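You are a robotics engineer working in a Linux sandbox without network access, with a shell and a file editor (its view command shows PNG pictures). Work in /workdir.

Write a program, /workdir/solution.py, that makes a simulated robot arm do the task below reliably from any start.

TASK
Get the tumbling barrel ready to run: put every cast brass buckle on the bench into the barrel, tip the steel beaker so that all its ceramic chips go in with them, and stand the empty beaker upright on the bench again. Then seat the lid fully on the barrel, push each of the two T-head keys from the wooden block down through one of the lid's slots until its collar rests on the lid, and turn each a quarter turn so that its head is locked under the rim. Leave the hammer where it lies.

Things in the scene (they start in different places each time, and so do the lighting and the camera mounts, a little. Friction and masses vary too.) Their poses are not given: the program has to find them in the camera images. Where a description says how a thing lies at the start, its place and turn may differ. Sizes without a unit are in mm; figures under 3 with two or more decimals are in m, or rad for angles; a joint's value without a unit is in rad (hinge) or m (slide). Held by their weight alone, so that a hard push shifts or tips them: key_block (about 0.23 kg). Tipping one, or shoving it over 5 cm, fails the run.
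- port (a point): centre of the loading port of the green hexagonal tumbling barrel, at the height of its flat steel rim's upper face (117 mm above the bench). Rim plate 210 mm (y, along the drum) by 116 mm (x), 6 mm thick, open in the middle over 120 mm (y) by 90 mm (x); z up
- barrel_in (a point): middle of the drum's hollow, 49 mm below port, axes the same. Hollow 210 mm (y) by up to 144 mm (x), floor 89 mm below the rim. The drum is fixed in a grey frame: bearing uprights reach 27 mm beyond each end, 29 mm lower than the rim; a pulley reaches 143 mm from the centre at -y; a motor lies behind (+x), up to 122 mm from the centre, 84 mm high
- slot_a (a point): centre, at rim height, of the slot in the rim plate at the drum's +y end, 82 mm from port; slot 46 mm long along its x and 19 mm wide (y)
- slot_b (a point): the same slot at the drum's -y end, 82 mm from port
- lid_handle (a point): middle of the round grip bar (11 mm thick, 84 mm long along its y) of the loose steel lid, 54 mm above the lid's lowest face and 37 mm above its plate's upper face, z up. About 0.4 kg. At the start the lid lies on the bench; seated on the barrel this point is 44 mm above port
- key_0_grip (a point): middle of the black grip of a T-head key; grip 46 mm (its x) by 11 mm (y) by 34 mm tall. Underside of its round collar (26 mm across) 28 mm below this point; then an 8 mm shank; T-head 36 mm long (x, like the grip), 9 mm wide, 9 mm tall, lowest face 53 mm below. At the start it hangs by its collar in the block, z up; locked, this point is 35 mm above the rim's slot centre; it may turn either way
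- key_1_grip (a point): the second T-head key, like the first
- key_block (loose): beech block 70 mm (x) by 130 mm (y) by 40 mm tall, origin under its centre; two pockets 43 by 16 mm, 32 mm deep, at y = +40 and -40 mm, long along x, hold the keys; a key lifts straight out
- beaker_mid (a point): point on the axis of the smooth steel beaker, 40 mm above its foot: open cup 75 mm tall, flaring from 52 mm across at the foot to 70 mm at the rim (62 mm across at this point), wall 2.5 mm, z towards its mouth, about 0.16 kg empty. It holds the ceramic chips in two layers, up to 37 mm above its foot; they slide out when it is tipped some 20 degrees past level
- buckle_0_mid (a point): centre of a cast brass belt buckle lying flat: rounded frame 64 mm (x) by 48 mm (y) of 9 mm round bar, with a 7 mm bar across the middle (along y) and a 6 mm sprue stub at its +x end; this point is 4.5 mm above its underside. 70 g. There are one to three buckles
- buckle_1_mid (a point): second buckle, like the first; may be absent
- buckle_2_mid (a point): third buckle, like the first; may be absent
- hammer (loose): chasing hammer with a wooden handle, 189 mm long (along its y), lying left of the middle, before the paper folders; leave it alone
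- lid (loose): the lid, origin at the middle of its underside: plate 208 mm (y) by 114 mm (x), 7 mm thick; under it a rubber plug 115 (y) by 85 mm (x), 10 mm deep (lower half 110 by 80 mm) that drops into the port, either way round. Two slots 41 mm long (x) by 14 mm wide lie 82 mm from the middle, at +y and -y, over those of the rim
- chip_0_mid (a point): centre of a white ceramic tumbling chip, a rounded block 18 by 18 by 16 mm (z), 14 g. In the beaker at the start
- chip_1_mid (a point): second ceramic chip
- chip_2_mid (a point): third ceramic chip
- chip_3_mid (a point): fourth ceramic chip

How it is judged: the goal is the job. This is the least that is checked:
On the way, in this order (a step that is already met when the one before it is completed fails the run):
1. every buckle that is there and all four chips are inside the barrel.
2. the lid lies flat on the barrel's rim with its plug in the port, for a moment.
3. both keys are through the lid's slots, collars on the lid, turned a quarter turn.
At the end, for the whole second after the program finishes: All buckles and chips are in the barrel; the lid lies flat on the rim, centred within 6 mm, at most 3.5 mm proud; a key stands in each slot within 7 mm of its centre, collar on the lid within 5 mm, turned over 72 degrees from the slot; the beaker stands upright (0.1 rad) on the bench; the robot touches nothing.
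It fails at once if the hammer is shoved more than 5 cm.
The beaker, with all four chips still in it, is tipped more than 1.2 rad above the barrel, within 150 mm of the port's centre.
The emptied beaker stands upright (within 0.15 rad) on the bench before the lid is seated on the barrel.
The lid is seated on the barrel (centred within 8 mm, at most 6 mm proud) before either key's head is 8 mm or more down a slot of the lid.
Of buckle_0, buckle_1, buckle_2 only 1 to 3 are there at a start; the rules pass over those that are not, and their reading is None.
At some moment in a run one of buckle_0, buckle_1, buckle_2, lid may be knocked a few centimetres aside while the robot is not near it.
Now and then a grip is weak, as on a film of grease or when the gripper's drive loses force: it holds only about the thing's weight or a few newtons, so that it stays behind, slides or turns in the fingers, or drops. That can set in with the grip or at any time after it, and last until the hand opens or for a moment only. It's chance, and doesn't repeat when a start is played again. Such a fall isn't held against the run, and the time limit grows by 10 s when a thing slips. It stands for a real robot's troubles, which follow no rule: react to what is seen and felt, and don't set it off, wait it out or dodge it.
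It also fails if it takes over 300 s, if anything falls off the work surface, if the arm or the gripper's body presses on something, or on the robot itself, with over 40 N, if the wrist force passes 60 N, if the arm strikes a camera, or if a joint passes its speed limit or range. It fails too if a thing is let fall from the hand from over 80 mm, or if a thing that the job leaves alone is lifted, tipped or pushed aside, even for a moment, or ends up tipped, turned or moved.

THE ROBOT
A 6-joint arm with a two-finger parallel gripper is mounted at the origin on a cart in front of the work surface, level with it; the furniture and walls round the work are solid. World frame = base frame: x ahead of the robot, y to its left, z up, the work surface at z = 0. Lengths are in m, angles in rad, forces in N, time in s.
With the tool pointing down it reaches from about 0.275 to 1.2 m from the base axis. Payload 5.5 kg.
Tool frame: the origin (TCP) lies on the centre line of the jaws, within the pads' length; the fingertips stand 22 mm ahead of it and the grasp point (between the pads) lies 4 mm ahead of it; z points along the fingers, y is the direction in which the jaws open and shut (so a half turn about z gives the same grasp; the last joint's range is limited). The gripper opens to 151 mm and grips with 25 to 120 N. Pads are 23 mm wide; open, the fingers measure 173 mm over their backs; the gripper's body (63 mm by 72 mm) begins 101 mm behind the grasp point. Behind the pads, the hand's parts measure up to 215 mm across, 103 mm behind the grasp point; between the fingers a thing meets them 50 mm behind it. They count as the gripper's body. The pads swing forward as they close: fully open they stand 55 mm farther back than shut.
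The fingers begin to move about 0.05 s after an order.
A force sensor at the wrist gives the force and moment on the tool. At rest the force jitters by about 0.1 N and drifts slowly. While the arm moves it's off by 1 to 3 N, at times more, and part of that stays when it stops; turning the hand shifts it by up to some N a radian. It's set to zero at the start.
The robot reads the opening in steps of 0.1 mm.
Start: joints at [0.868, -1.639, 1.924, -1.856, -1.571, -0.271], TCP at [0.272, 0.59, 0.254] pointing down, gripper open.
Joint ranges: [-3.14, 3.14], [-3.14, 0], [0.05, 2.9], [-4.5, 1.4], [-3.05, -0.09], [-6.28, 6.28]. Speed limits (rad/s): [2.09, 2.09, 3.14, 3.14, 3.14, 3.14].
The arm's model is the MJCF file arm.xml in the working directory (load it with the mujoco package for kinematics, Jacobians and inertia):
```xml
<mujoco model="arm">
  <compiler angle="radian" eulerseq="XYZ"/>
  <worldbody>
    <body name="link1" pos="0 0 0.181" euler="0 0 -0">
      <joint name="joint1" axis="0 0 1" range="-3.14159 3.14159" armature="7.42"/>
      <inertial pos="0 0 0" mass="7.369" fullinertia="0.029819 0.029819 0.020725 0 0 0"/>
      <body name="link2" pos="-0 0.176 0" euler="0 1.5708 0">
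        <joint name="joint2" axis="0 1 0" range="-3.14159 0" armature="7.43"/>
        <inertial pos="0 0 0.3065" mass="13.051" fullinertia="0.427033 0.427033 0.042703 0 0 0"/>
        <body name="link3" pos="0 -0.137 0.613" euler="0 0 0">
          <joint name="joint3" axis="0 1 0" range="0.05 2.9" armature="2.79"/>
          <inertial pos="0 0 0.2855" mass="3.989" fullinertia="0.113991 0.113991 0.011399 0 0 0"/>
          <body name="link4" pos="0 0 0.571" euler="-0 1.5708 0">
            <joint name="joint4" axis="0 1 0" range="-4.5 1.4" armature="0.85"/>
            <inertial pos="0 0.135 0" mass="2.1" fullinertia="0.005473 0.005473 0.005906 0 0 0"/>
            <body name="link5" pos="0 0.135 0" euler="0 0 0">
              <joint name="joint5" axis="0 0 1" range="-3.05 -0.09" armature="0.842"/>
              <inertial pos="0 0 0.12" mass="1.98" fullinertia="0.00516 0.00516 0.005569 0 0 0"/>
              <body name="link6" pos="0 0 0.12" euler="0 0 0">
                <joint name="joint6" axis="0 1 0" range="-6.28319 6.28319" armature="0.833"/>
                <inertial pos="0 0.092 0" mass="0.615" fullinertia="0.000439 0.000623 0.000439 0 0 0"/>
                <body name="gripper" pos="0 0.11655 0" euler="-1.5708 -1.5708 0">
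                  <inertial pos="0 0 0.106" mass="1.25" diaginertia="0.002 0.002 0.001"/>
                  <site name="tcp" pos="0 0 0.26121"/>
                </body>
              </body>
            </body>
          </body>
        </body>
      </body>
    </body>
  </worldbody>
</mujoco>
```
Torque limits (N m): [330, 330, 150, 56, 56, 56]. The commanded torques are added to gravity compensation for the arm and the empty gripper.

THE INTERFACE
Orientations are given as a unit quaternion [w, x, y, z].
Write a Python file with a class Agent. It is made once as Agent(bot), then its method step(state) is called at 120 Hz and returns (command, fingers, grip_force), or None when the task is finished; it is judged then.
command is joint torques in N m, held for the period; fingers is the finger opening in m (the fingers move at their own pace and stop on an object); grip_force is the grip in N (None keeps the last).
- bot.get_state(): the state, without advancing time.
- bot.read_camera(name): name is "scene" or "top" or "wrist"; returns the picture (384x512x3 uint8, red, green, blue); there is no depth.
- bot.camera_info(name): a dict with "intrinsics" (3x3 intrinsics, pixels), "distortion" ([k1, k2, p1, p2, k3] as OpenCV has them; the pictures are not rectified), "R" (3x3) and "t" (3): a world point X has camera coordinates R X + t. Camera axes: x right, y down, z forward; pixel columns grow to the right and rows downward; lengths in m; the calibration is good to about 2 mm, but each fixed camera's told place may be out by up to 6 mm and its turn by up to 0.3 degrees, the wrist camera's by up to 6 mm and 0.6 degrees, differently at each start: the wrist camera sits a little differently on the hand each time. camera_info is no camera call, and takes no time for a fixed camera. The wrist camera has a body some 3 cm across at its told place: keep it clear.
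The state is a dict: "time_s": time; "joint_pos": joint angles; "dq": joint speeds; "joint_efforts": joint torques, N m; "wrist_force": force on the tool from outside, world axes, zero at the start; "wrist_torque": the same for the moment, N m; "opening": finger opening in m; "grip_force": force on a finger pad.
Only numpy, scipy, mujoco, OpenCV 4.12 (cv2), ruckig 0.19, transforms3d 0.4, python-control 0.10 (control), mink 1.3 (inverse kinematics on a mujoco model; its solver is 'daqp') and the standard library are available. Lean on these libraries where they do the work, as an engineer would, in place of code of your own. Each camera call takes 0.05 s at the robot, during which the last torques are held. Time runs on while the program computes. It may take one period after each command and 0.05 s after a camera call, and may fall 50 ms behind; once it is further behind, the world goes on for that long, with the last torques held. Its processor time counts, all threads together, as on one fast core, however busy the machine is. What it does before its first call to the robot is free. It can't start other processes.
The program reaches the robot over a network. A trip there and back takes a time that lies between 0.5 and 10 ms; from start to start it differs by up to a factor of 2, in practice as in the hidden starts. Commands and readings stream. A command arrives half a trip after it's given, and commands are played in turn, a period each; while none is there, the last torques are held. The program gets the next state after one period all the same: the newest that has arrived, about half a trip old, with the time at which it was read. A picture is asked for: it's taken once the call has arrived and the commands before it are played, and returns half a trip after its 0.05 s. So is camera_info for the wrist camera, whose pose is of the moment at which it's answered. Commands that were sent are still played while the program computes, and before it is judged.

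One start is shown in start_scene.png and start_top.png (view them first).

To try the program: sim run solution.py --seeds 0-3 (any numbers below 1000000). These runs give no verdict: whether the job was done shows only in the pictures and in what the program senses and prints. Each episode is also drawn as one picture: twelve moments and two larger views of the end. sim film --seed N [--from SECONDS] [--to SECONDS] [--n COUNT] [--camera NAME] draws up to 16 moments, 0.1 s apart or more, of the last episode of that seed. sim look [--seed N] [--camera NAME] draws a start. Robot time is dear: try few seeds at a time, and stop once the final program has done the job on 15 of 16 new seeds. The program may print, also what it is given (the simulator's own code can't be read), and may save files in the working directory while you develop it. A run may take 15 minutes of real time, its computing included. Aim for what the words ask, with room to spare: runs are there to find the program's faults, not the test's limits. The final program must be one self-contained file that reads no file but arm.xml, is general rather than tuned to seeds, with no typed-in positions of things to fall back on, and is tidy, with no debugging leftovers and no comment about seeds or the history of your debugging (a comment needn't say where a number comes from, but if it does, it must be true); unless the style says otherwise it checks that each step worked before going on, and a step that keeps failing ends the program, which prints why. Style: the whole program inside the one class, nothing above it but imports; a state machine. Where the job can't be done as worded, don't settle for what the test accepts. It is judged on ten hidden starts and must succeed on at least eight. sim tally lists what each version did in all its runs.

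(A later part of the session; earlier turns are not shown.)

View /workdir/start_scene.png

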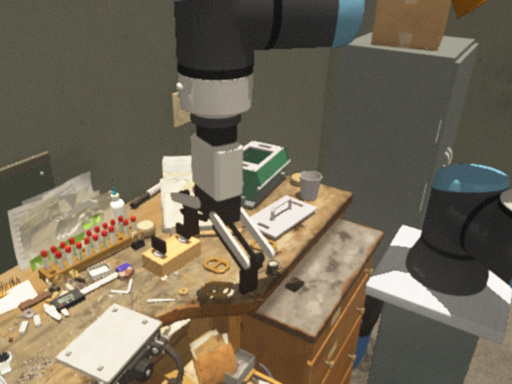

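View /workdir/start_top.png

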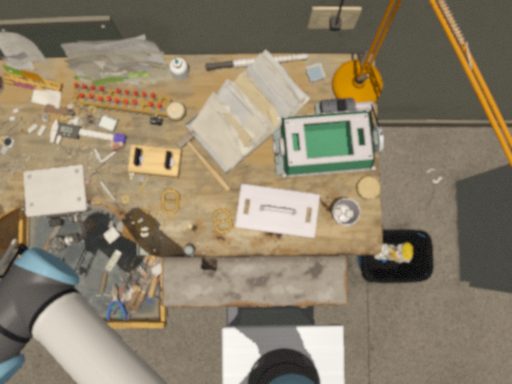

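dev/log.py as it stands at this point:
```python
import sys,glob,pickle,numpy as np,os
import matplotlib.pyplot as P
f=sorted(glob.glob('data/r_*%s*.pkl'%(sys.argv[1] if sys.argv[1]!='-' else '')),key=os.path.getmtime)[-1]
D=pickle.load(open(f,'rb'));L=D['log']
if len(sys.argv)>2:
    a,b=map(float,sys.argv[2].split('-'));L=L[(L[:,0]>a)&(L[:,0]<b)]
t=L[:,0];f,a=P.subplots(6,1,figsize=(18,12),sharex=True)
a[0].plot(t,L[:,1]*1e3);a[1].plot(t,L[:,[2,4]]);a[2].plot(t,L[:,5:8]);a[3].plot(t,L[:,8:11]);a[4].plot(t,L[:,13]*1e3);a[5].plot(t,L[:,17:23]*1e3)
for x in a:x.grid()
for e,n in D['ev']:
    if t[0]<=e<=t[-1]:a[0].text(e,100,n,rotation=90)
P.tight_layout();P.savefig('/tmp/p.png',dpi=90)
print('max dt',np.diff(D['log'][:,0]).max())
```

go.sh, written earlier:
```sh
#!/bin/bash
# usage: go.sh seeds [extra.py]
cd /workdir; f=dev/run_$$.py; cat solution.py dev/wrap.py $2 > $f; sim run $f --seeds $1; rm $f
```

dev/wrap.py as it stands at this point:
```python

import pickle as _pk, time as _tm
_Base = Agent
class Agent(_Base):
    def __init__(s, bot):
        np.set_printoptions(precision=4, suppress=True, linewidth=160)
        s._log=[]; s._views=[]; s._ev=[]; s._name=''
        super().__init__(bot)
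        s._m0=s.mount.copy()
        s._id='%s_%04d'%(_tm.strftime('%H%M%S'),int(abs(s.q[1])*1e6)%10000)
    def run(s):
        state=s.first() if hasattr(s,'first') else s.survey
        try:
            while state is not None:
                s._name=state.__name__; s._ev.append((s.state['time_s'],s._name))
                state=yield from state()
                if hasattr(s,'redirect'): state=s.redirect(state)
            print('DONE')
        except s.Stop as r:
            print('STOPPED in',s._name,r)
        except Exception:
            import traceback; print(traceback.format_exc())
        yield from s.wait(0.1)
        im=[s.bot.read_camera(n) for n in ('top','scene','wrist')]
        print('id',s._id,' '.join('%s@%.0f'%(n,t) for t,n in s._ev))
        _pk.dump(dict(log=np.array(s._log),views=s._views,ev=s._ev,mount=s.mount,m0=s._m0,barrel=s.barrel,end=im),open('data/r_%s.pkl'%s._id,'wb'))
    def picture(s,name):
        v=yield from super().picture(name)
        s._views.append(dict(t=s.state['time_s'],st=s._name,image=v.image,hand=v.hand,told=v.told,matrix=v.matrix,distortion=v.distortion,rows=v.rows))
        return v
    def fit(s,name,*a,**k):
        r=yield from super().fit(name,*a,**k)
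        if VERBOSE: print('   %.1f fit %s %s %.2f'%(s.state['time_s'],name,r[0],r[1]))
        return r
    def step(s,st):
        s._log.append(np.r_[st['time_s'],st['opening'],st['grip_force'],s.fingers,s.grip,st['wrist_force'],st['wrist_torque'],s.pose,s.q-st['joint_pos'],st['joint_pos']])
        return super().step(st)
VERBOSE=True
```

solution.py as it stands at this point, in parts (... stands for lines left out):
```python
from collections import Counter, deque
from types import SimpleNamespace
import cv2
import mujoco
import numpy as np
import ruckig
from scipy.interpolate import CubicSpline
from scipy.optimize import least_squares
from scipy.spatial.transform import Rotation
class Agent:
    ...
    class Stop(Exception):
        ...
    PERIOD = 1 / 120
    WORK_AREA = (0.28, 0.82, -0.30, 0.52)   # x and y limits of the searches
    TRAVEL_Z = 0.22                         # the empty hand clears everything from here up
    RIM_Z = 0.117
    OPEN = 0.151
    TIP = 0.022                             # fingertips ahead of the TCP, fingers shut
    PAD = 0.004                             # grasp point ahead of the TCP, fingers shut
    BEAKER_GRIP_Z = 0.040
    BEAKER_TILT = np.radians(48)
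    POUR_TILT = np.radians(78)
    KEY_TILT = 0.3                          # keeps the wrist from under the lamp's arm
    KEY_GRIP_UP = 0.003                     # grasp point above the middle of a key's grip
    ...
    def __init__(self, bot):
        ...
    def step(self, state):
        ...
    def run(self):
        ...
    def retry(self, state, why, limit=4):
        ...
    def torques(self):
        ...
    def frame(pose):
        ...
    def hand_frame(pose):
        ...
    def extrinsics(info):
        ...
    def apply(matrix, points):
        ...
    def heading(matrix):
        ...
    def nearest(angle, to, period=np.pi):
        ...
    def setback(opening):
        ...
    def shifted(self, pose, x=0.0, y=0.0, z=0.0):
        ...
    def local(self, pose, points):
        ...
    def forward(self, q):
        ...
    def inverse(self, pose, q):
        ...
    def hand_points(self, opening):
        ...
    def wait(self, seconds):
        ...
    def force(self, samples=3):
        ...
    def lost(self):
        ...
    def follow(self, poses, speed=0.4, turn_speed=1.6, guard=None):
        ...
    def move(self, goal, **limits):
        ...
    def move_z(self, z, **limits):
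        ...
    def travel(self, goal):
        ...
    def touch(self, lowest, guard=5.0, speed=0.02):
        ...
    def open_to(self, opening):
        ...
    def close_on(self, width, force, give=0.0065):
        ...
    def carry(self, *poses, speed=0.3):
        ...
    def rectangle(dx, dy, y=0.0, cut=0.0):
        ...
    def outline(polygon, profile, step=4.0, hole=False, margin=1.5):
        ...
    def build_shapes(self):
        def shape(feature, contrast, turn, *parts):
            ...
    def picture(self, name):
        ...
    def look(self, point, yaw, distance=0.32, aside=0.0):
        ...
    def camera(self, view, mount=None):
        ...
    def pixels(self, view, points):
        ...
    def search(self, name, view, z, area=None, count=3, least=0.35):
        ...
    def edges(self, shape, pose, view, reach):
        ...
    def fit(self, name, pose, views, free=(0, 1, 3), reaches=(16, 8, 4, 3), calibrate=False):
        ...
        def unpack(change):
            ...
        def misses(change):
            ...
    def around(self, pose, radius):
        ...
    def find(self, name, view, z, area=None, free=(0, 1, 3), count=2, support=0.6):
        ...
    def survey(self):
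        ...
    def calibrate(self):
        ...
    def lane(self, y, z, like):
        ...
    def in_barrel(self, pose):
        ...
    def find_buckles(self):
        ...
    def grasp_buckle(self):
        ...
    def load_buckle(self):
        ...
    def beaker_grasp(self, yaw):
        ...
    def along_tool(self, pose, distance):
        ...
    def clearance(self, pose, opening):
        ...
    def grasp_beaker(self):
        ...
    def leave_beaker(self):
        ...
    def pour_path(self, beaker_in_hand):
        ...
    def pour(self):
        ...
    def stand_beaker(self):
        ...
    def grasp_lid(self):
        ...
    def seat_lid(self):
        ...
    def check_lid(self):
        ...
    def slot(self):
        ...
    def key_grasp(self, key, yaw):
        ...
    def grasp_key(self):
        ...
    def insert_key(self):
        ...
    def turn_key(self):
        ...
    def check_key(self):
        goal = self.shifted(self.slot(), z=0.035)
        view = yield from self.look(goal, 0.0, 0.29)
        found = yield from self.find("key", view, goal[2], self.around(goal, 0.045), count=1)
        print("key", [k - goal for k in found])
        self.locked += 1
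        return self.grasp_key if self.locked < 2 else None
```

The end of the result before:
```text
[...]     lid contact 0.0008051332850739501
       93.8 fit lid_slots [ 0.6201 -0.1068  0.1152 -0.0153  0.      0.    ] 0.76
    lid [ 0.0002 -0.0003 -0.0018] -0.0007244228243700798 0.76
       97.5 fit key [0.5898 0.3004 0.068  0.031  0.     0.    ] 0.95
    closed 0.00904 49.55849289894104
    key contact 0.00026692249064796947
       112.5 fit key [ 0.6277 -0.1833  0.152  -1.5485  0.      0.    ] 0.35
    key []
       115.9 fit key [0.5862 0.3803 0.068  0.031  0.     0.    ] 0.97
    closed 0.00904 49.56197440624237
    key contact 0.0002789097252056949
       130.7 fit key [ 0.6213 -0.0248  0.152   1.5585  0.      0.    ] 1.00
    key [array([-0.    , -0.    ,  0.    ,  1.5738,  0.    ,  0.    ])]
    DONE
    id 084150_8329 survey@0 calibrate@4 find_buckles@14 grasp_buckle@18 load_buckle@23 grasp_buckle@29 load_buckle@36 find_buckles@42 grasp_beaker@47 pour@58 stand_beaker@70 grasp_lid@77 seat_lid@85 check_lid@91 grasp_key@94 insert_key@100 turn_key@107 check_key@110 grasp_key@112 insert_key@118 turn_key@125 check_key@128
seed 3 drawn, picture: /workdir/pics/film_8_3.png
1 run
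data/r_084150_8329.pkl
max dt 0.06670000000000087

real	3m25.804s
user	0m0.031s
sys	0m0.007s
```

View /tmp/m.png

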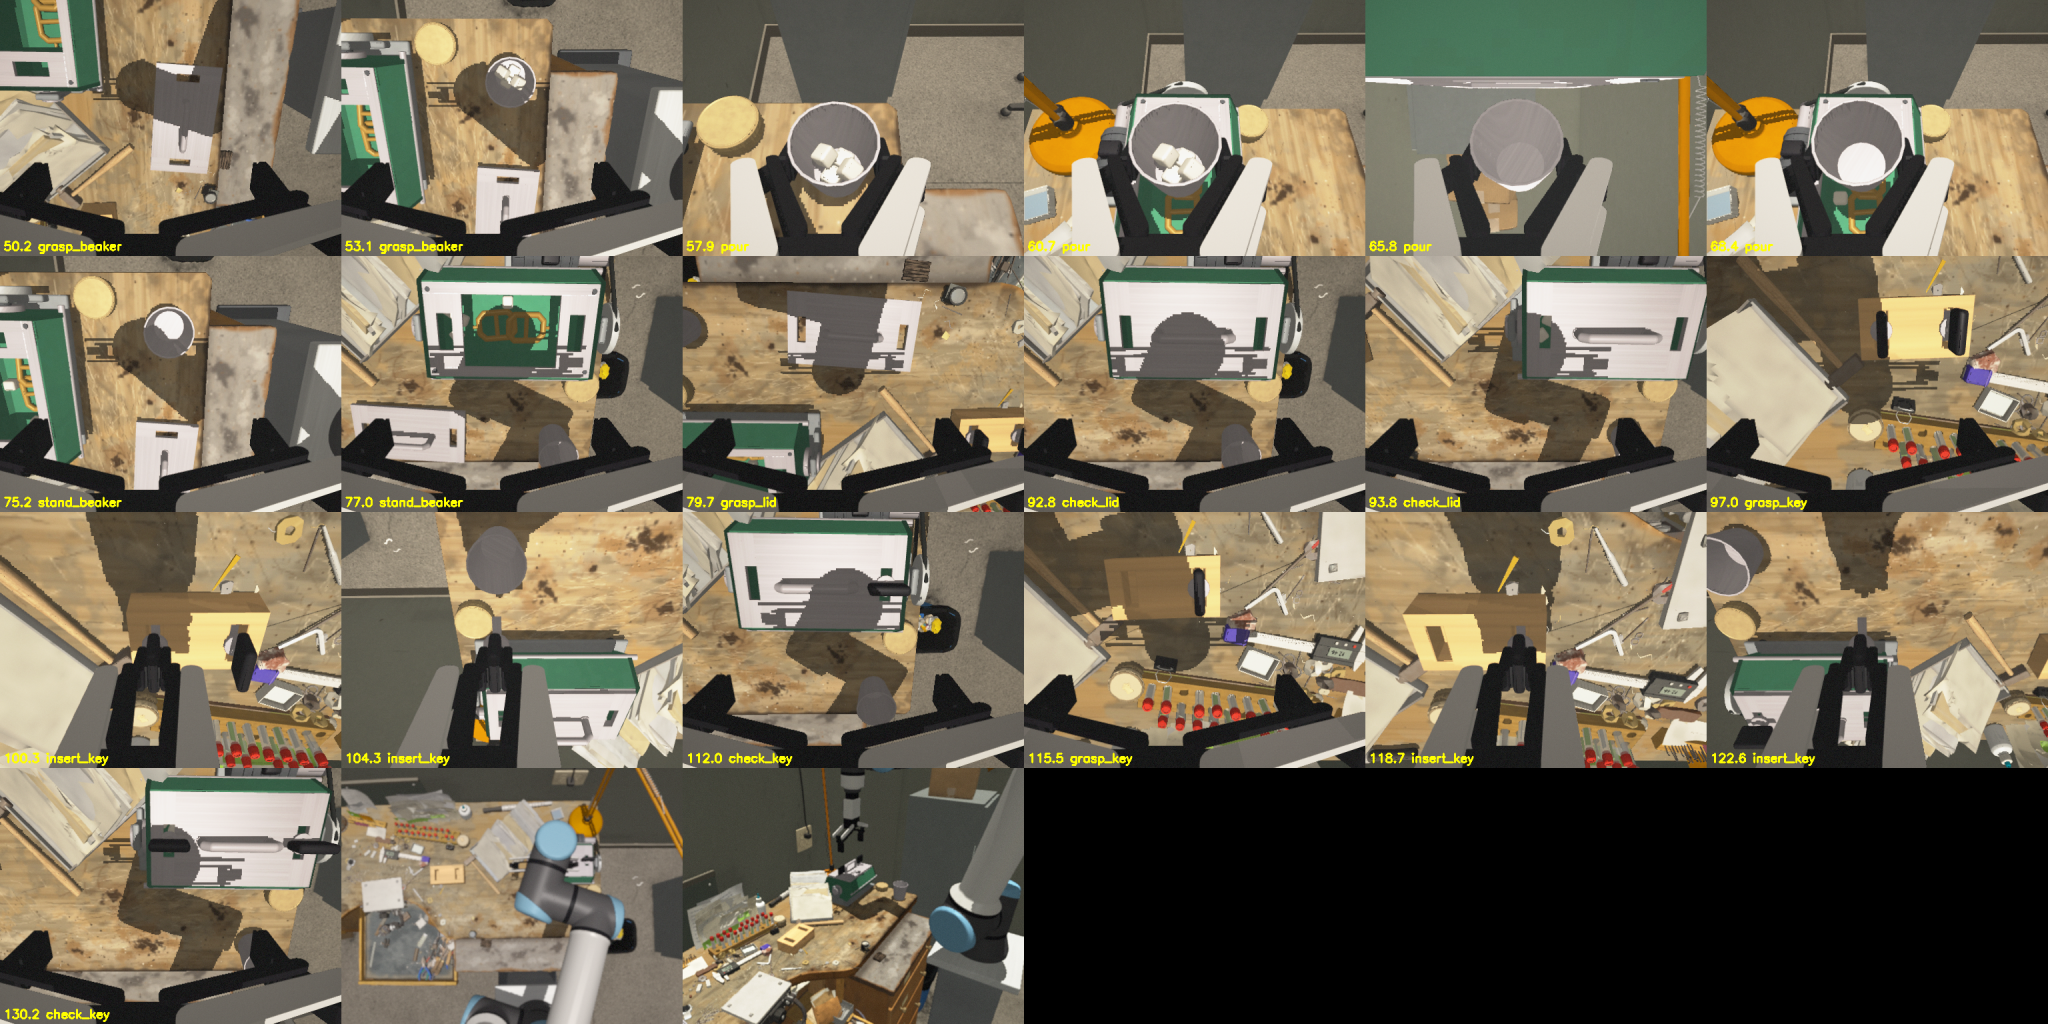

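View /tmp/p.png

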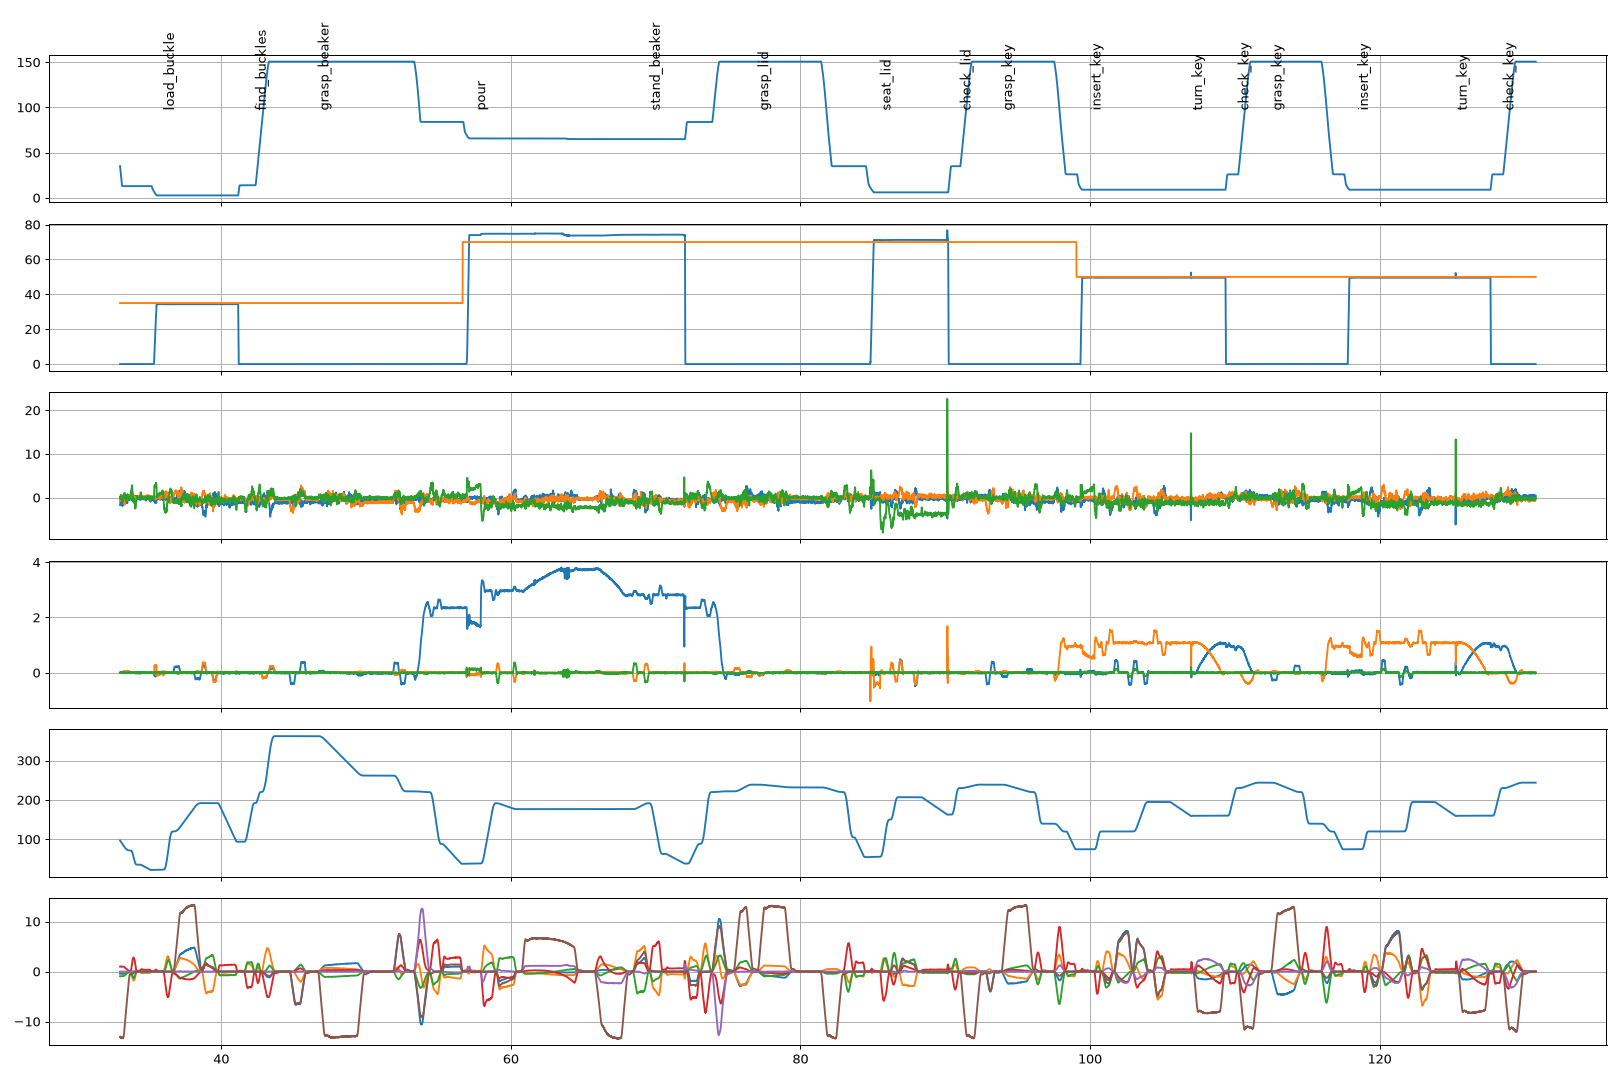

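```bash
cd /workdir; python - <<'E'
s=open('solution.py').read()
def R(a,b):
    global s
    assert s.count(a)==1,a
    s=s.replace(a,b)
R("""        found = yield from self.find("key", view, goal[2], self.around(goal, 0.045), count=1)
        print("key", [k - goal for k in found])""","""        goal[3] += np.pi / 2
        key, share = yield from self.fit("key", goal, [view], reaches=(6, 4, 3))
        print("key", key - goal, share)""")
open('solution.py','w').write(s)
E
sed -i 's/^VERBOSE=True/VERBOSE=False/' dev/wrap.py; time dev/go.sh 7,8,11,12 || time dev/go.sh 5-8
```

View /workdir/pics/film_8_3.png

```text
seed 7: stopped at 126.50 s: the force at the wrist passed 60 N (126.5 s)
  peaks (forces smoothed over 0.04 s; joint_speed as a share of its limit): {'wrist_N': 64.84, 'joint_speed': 0.62}
  printed:
    closed 0.00678 1.399257369339466
    25.1 s: a buckle did not reach the drum in the hand; going to find_buckles
    closed 0.002712 34.30601332336664
    closed 0.002712 34.31444250047207
    closed 0.002712 34.38047703355551
    closed 0.064749 74.19587330249755
    closed 0.006102 71.326152831316
    lid contact 0.0007557557110552671
    lid [-0.0002 -0.0003 -0.002 ] 0.0007841453654094943 0.775
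    closed 0.010735 7.85351425409317
seed 8: ran (117.81 s)
  peaks (forces smoothed over 0.04 s; joint_speed as a share of its limit): {'wrist_N': 8.4, 'joint_speed': 0.61}
  printed:
    closed 0.002712 34.413980059325695
    closed 0.065201 73.38856911454684
    closed 0.006102 71.15692064166069
    lid contact 0.0008073526189071589
    lid [-0.0002 -0.0003 -0.0025] 0.00032939465056815165 0.815
    closed 0.00904 49.49836492538452
    key contact 0.0002813418089652464
    key [-0.0001  0.0011  0.     -0.0016  0.      0.    ] 1.0
    closed 0.00904 49.50872004032135
    key contact 0.0036554805285750613
    key [-0.0001  0.0017  0.      0.0022  0.      0.    ] 0.9833333333333333
    DONE
    id 084528_8332 survey@0 calibrate@4 find_buckles@14 grasp_buckle@18 load_buckle@24 find_buckles@30 grasp_beaker@34 pour@45 stand_beaker@57 grasp_lid@64 seat_lid@72 check_lid@78 grasp_key@81 insert_key@87 turn_key@94 check_key@97 grasp_key@99 insert_key@105 turn_key@111 check_key@114
seed 11: ran (118.27 s)
  peaks (forces smoothed over 0.04 s; joint_speed as a share of its limit): {'wrist_N': 9.47, 'joint_speed': 0.57}
  printed:
    closed 0.002712 34.355525225400925
    closed 0.06554 73.75962654099567
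    closed 0.006102 71.28756880760193
    lid contact 0.0008633060057605391
    lid [-0.0006 -0.0002 -0.0023] 0.0012895438564114736 0.825
    closed 0.00904 49.515992403030396
    key contact 0.00028687084332282287
    key [ 0.      0.0004  0.     -0.0039  0.      0.    ] 0.95
    closed 0.00904 49.54497992992401
    key contact 0.000286497523972834
    key [ 0.0002  0.0001  0.     -0.0024  0.      0.    ] 0.9833333333333333
    DONE
    id 084528_8330 survey@0 calibrate@4 find_buckles@14 grasp_buckle@18 load_buckle@23 find_buckles@29 grasp_beaker@33 pour@44 stand_beaker@56 grasp_lid@64 seat_lid@72 check_lid@77 grasp_key@80 insert_key@86 turn_key@93 check_key@97 grasp_key@99 insert_key@105 turn_key@112 check_key@115
seed 12: ran (143.6 s)
  peaks (forces smoothed over 0.04 s; joint_speed as a share of its limit): {'wrist_N': 8.49, 'joint_speed': 0.59}
  printed:
    closed 0.002712 34.38881680369377
    closed 0.002712 34.41422201693058
    closed 0.002712 34.38482344150543
    closed 0.064749 74.0950883893786
    closed 0.006102 71.35697185993195
    lid contact 0.0007624803660356283
    lid [-0.0002 -0.0002 -0.001 ] 0.0019324569666583427 0.8
    closed 0.010622 9.648834764957428
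    key contact 0.006020172822411379
    key [ 0.0002  0.0011  0.     -0.0048  0.      0.    ] 0.9166666666666666
    closed 0.00904 49.639413356781006
    key contact 0.0002760515293521171
    key [ 0.0004  0.0022  0.     -0.0088  0.      0.    ] 0.9
    DONE
    id 084528_8328 survey@0 calibrate@4 find_buckles@14 grasp_buckle@18 load_buckle@23 grasp_buckle@29 load_buckle@36 grasp_buckle@42 load_buckle@49 find_buckles@55 grasp_beaker@59 pour@70 stand_beaker@82 grasp_lid@90 seat_lid@98 check_lid@103 grasp_key@106 insert_key@112 turn_key@119 check_key@122 grasp_key@124 insert_key@130 turn_key@137 check_key@140
seed 7 drawn, picture: /workdir/pics/film_12_7.png
seed 8 drawn, picture: /workdir/pics/film_12_8.png
seed 11 drawn, picture: /workdir/pics/film_12_11.png
seed 12 drawn, picture: /workdir/pics/film_12_12.png
4 run

real	3m52.465s
user	0m0.023s
sys	0m0.013s
```

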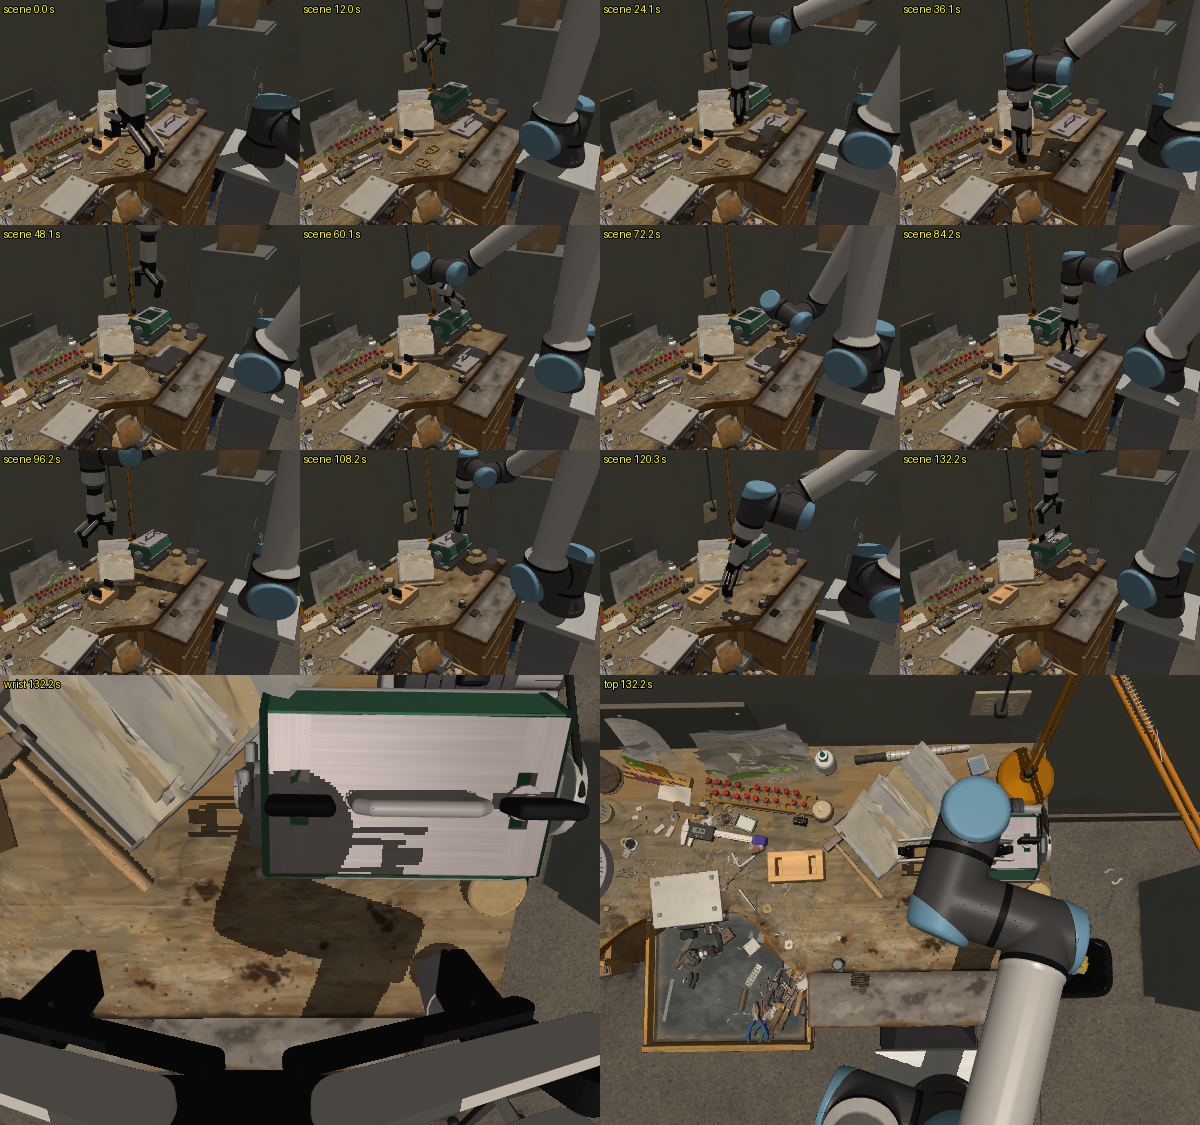

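```bash
cd /workdir; python dev/log.py 084528_8332 103-114; cp /tmp/p.png /tmp/p1.png; python dev/log.py 084528_8328 110-123; sim film --seed 7 --from 120 --to 126.5 --n 12 --camera wrist
```

View /tmp/p1.png

View /tmp/p.png

```text
max dt 0.06670000000000087
max dt 0.06670000000000087
picture: /workdir/pics/part_0_7.png
```

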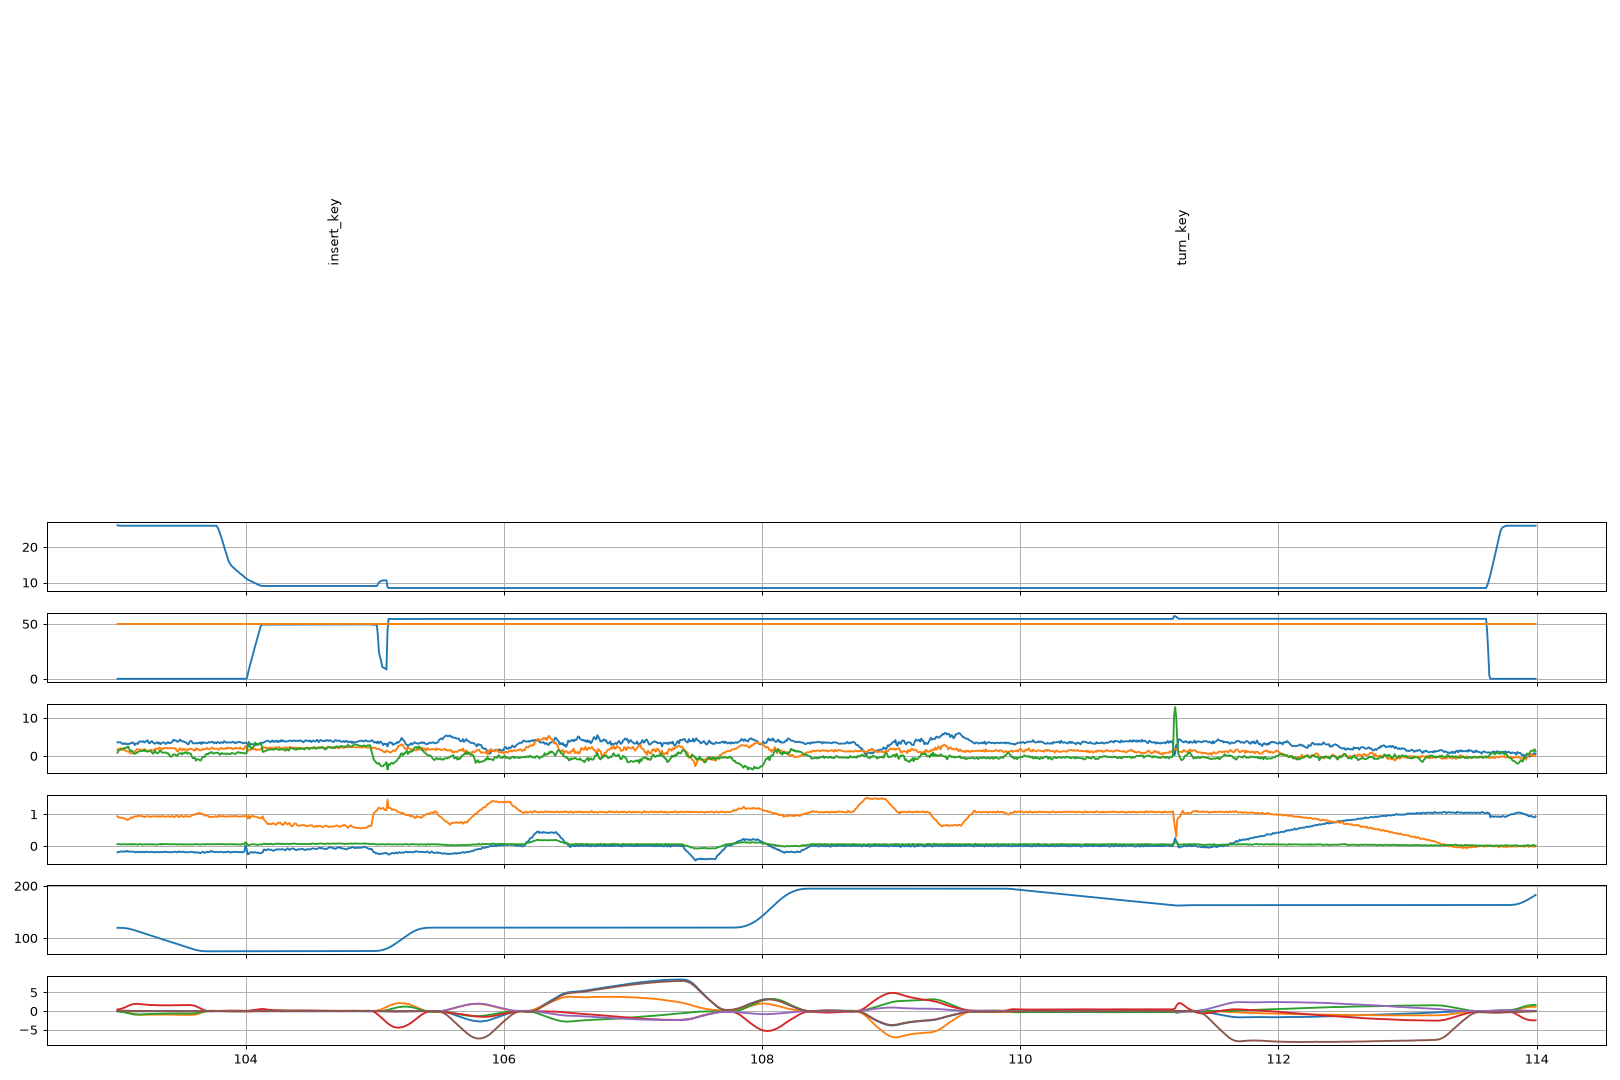

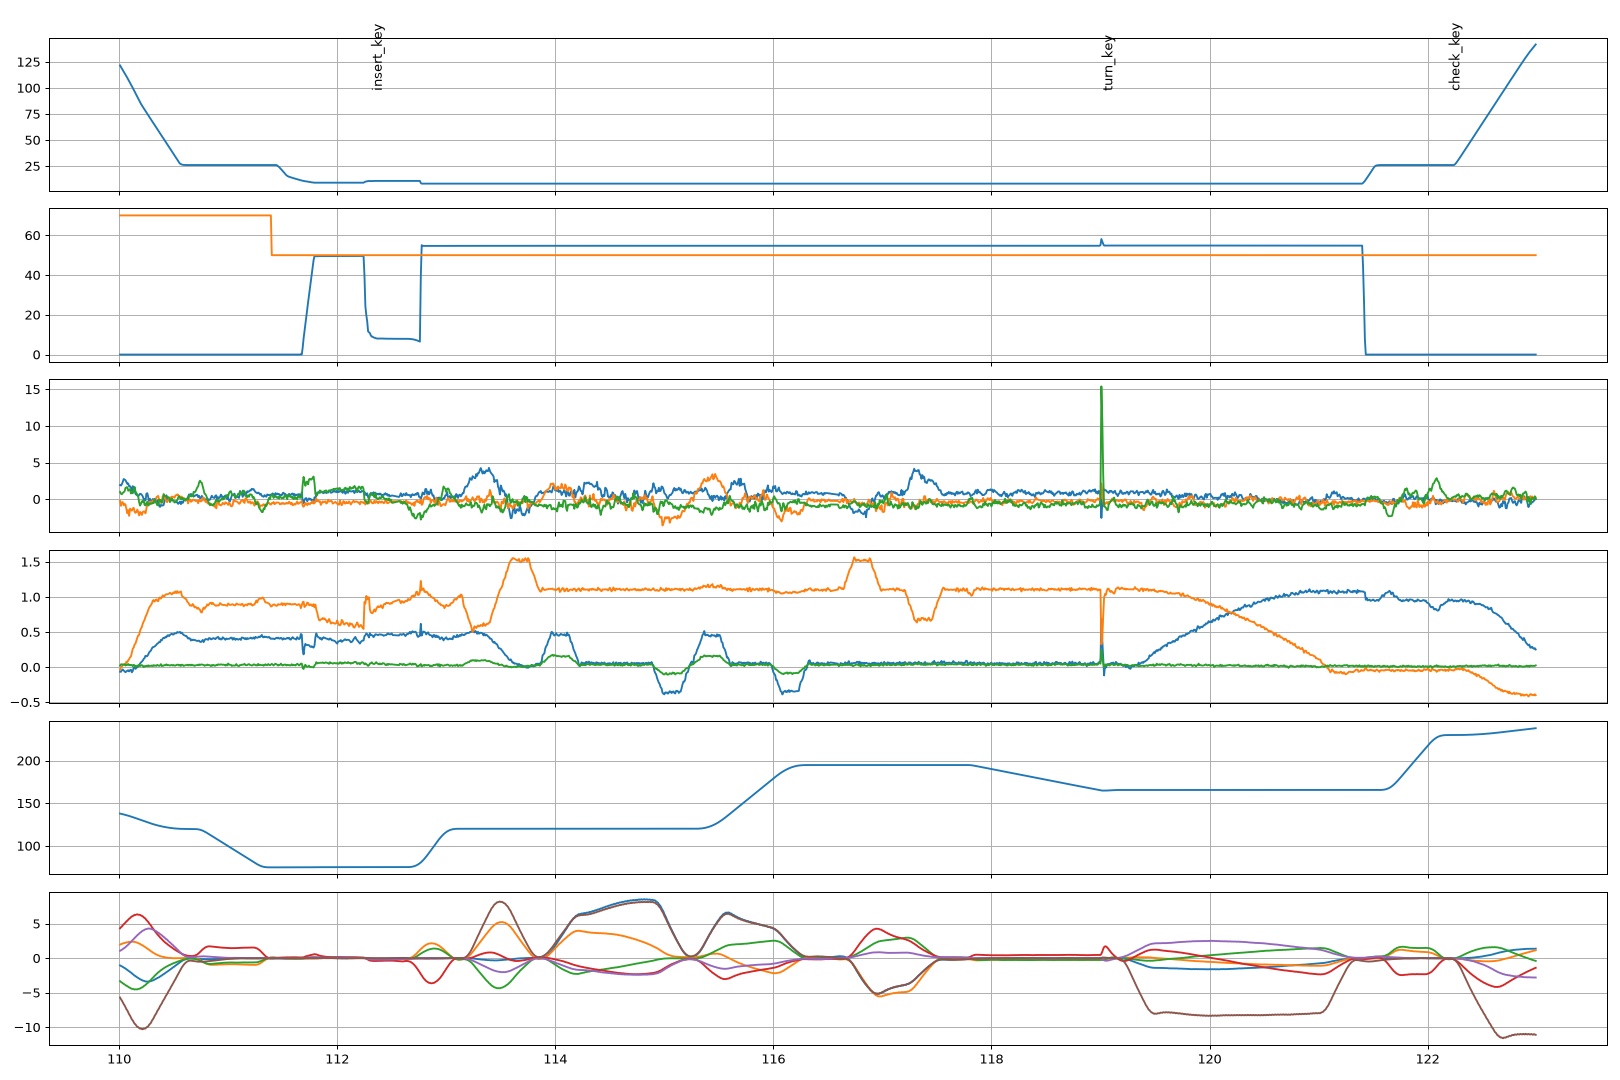

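View /workdir/pics/part_0_7.png

View /workdir/pics/film_12_7.png

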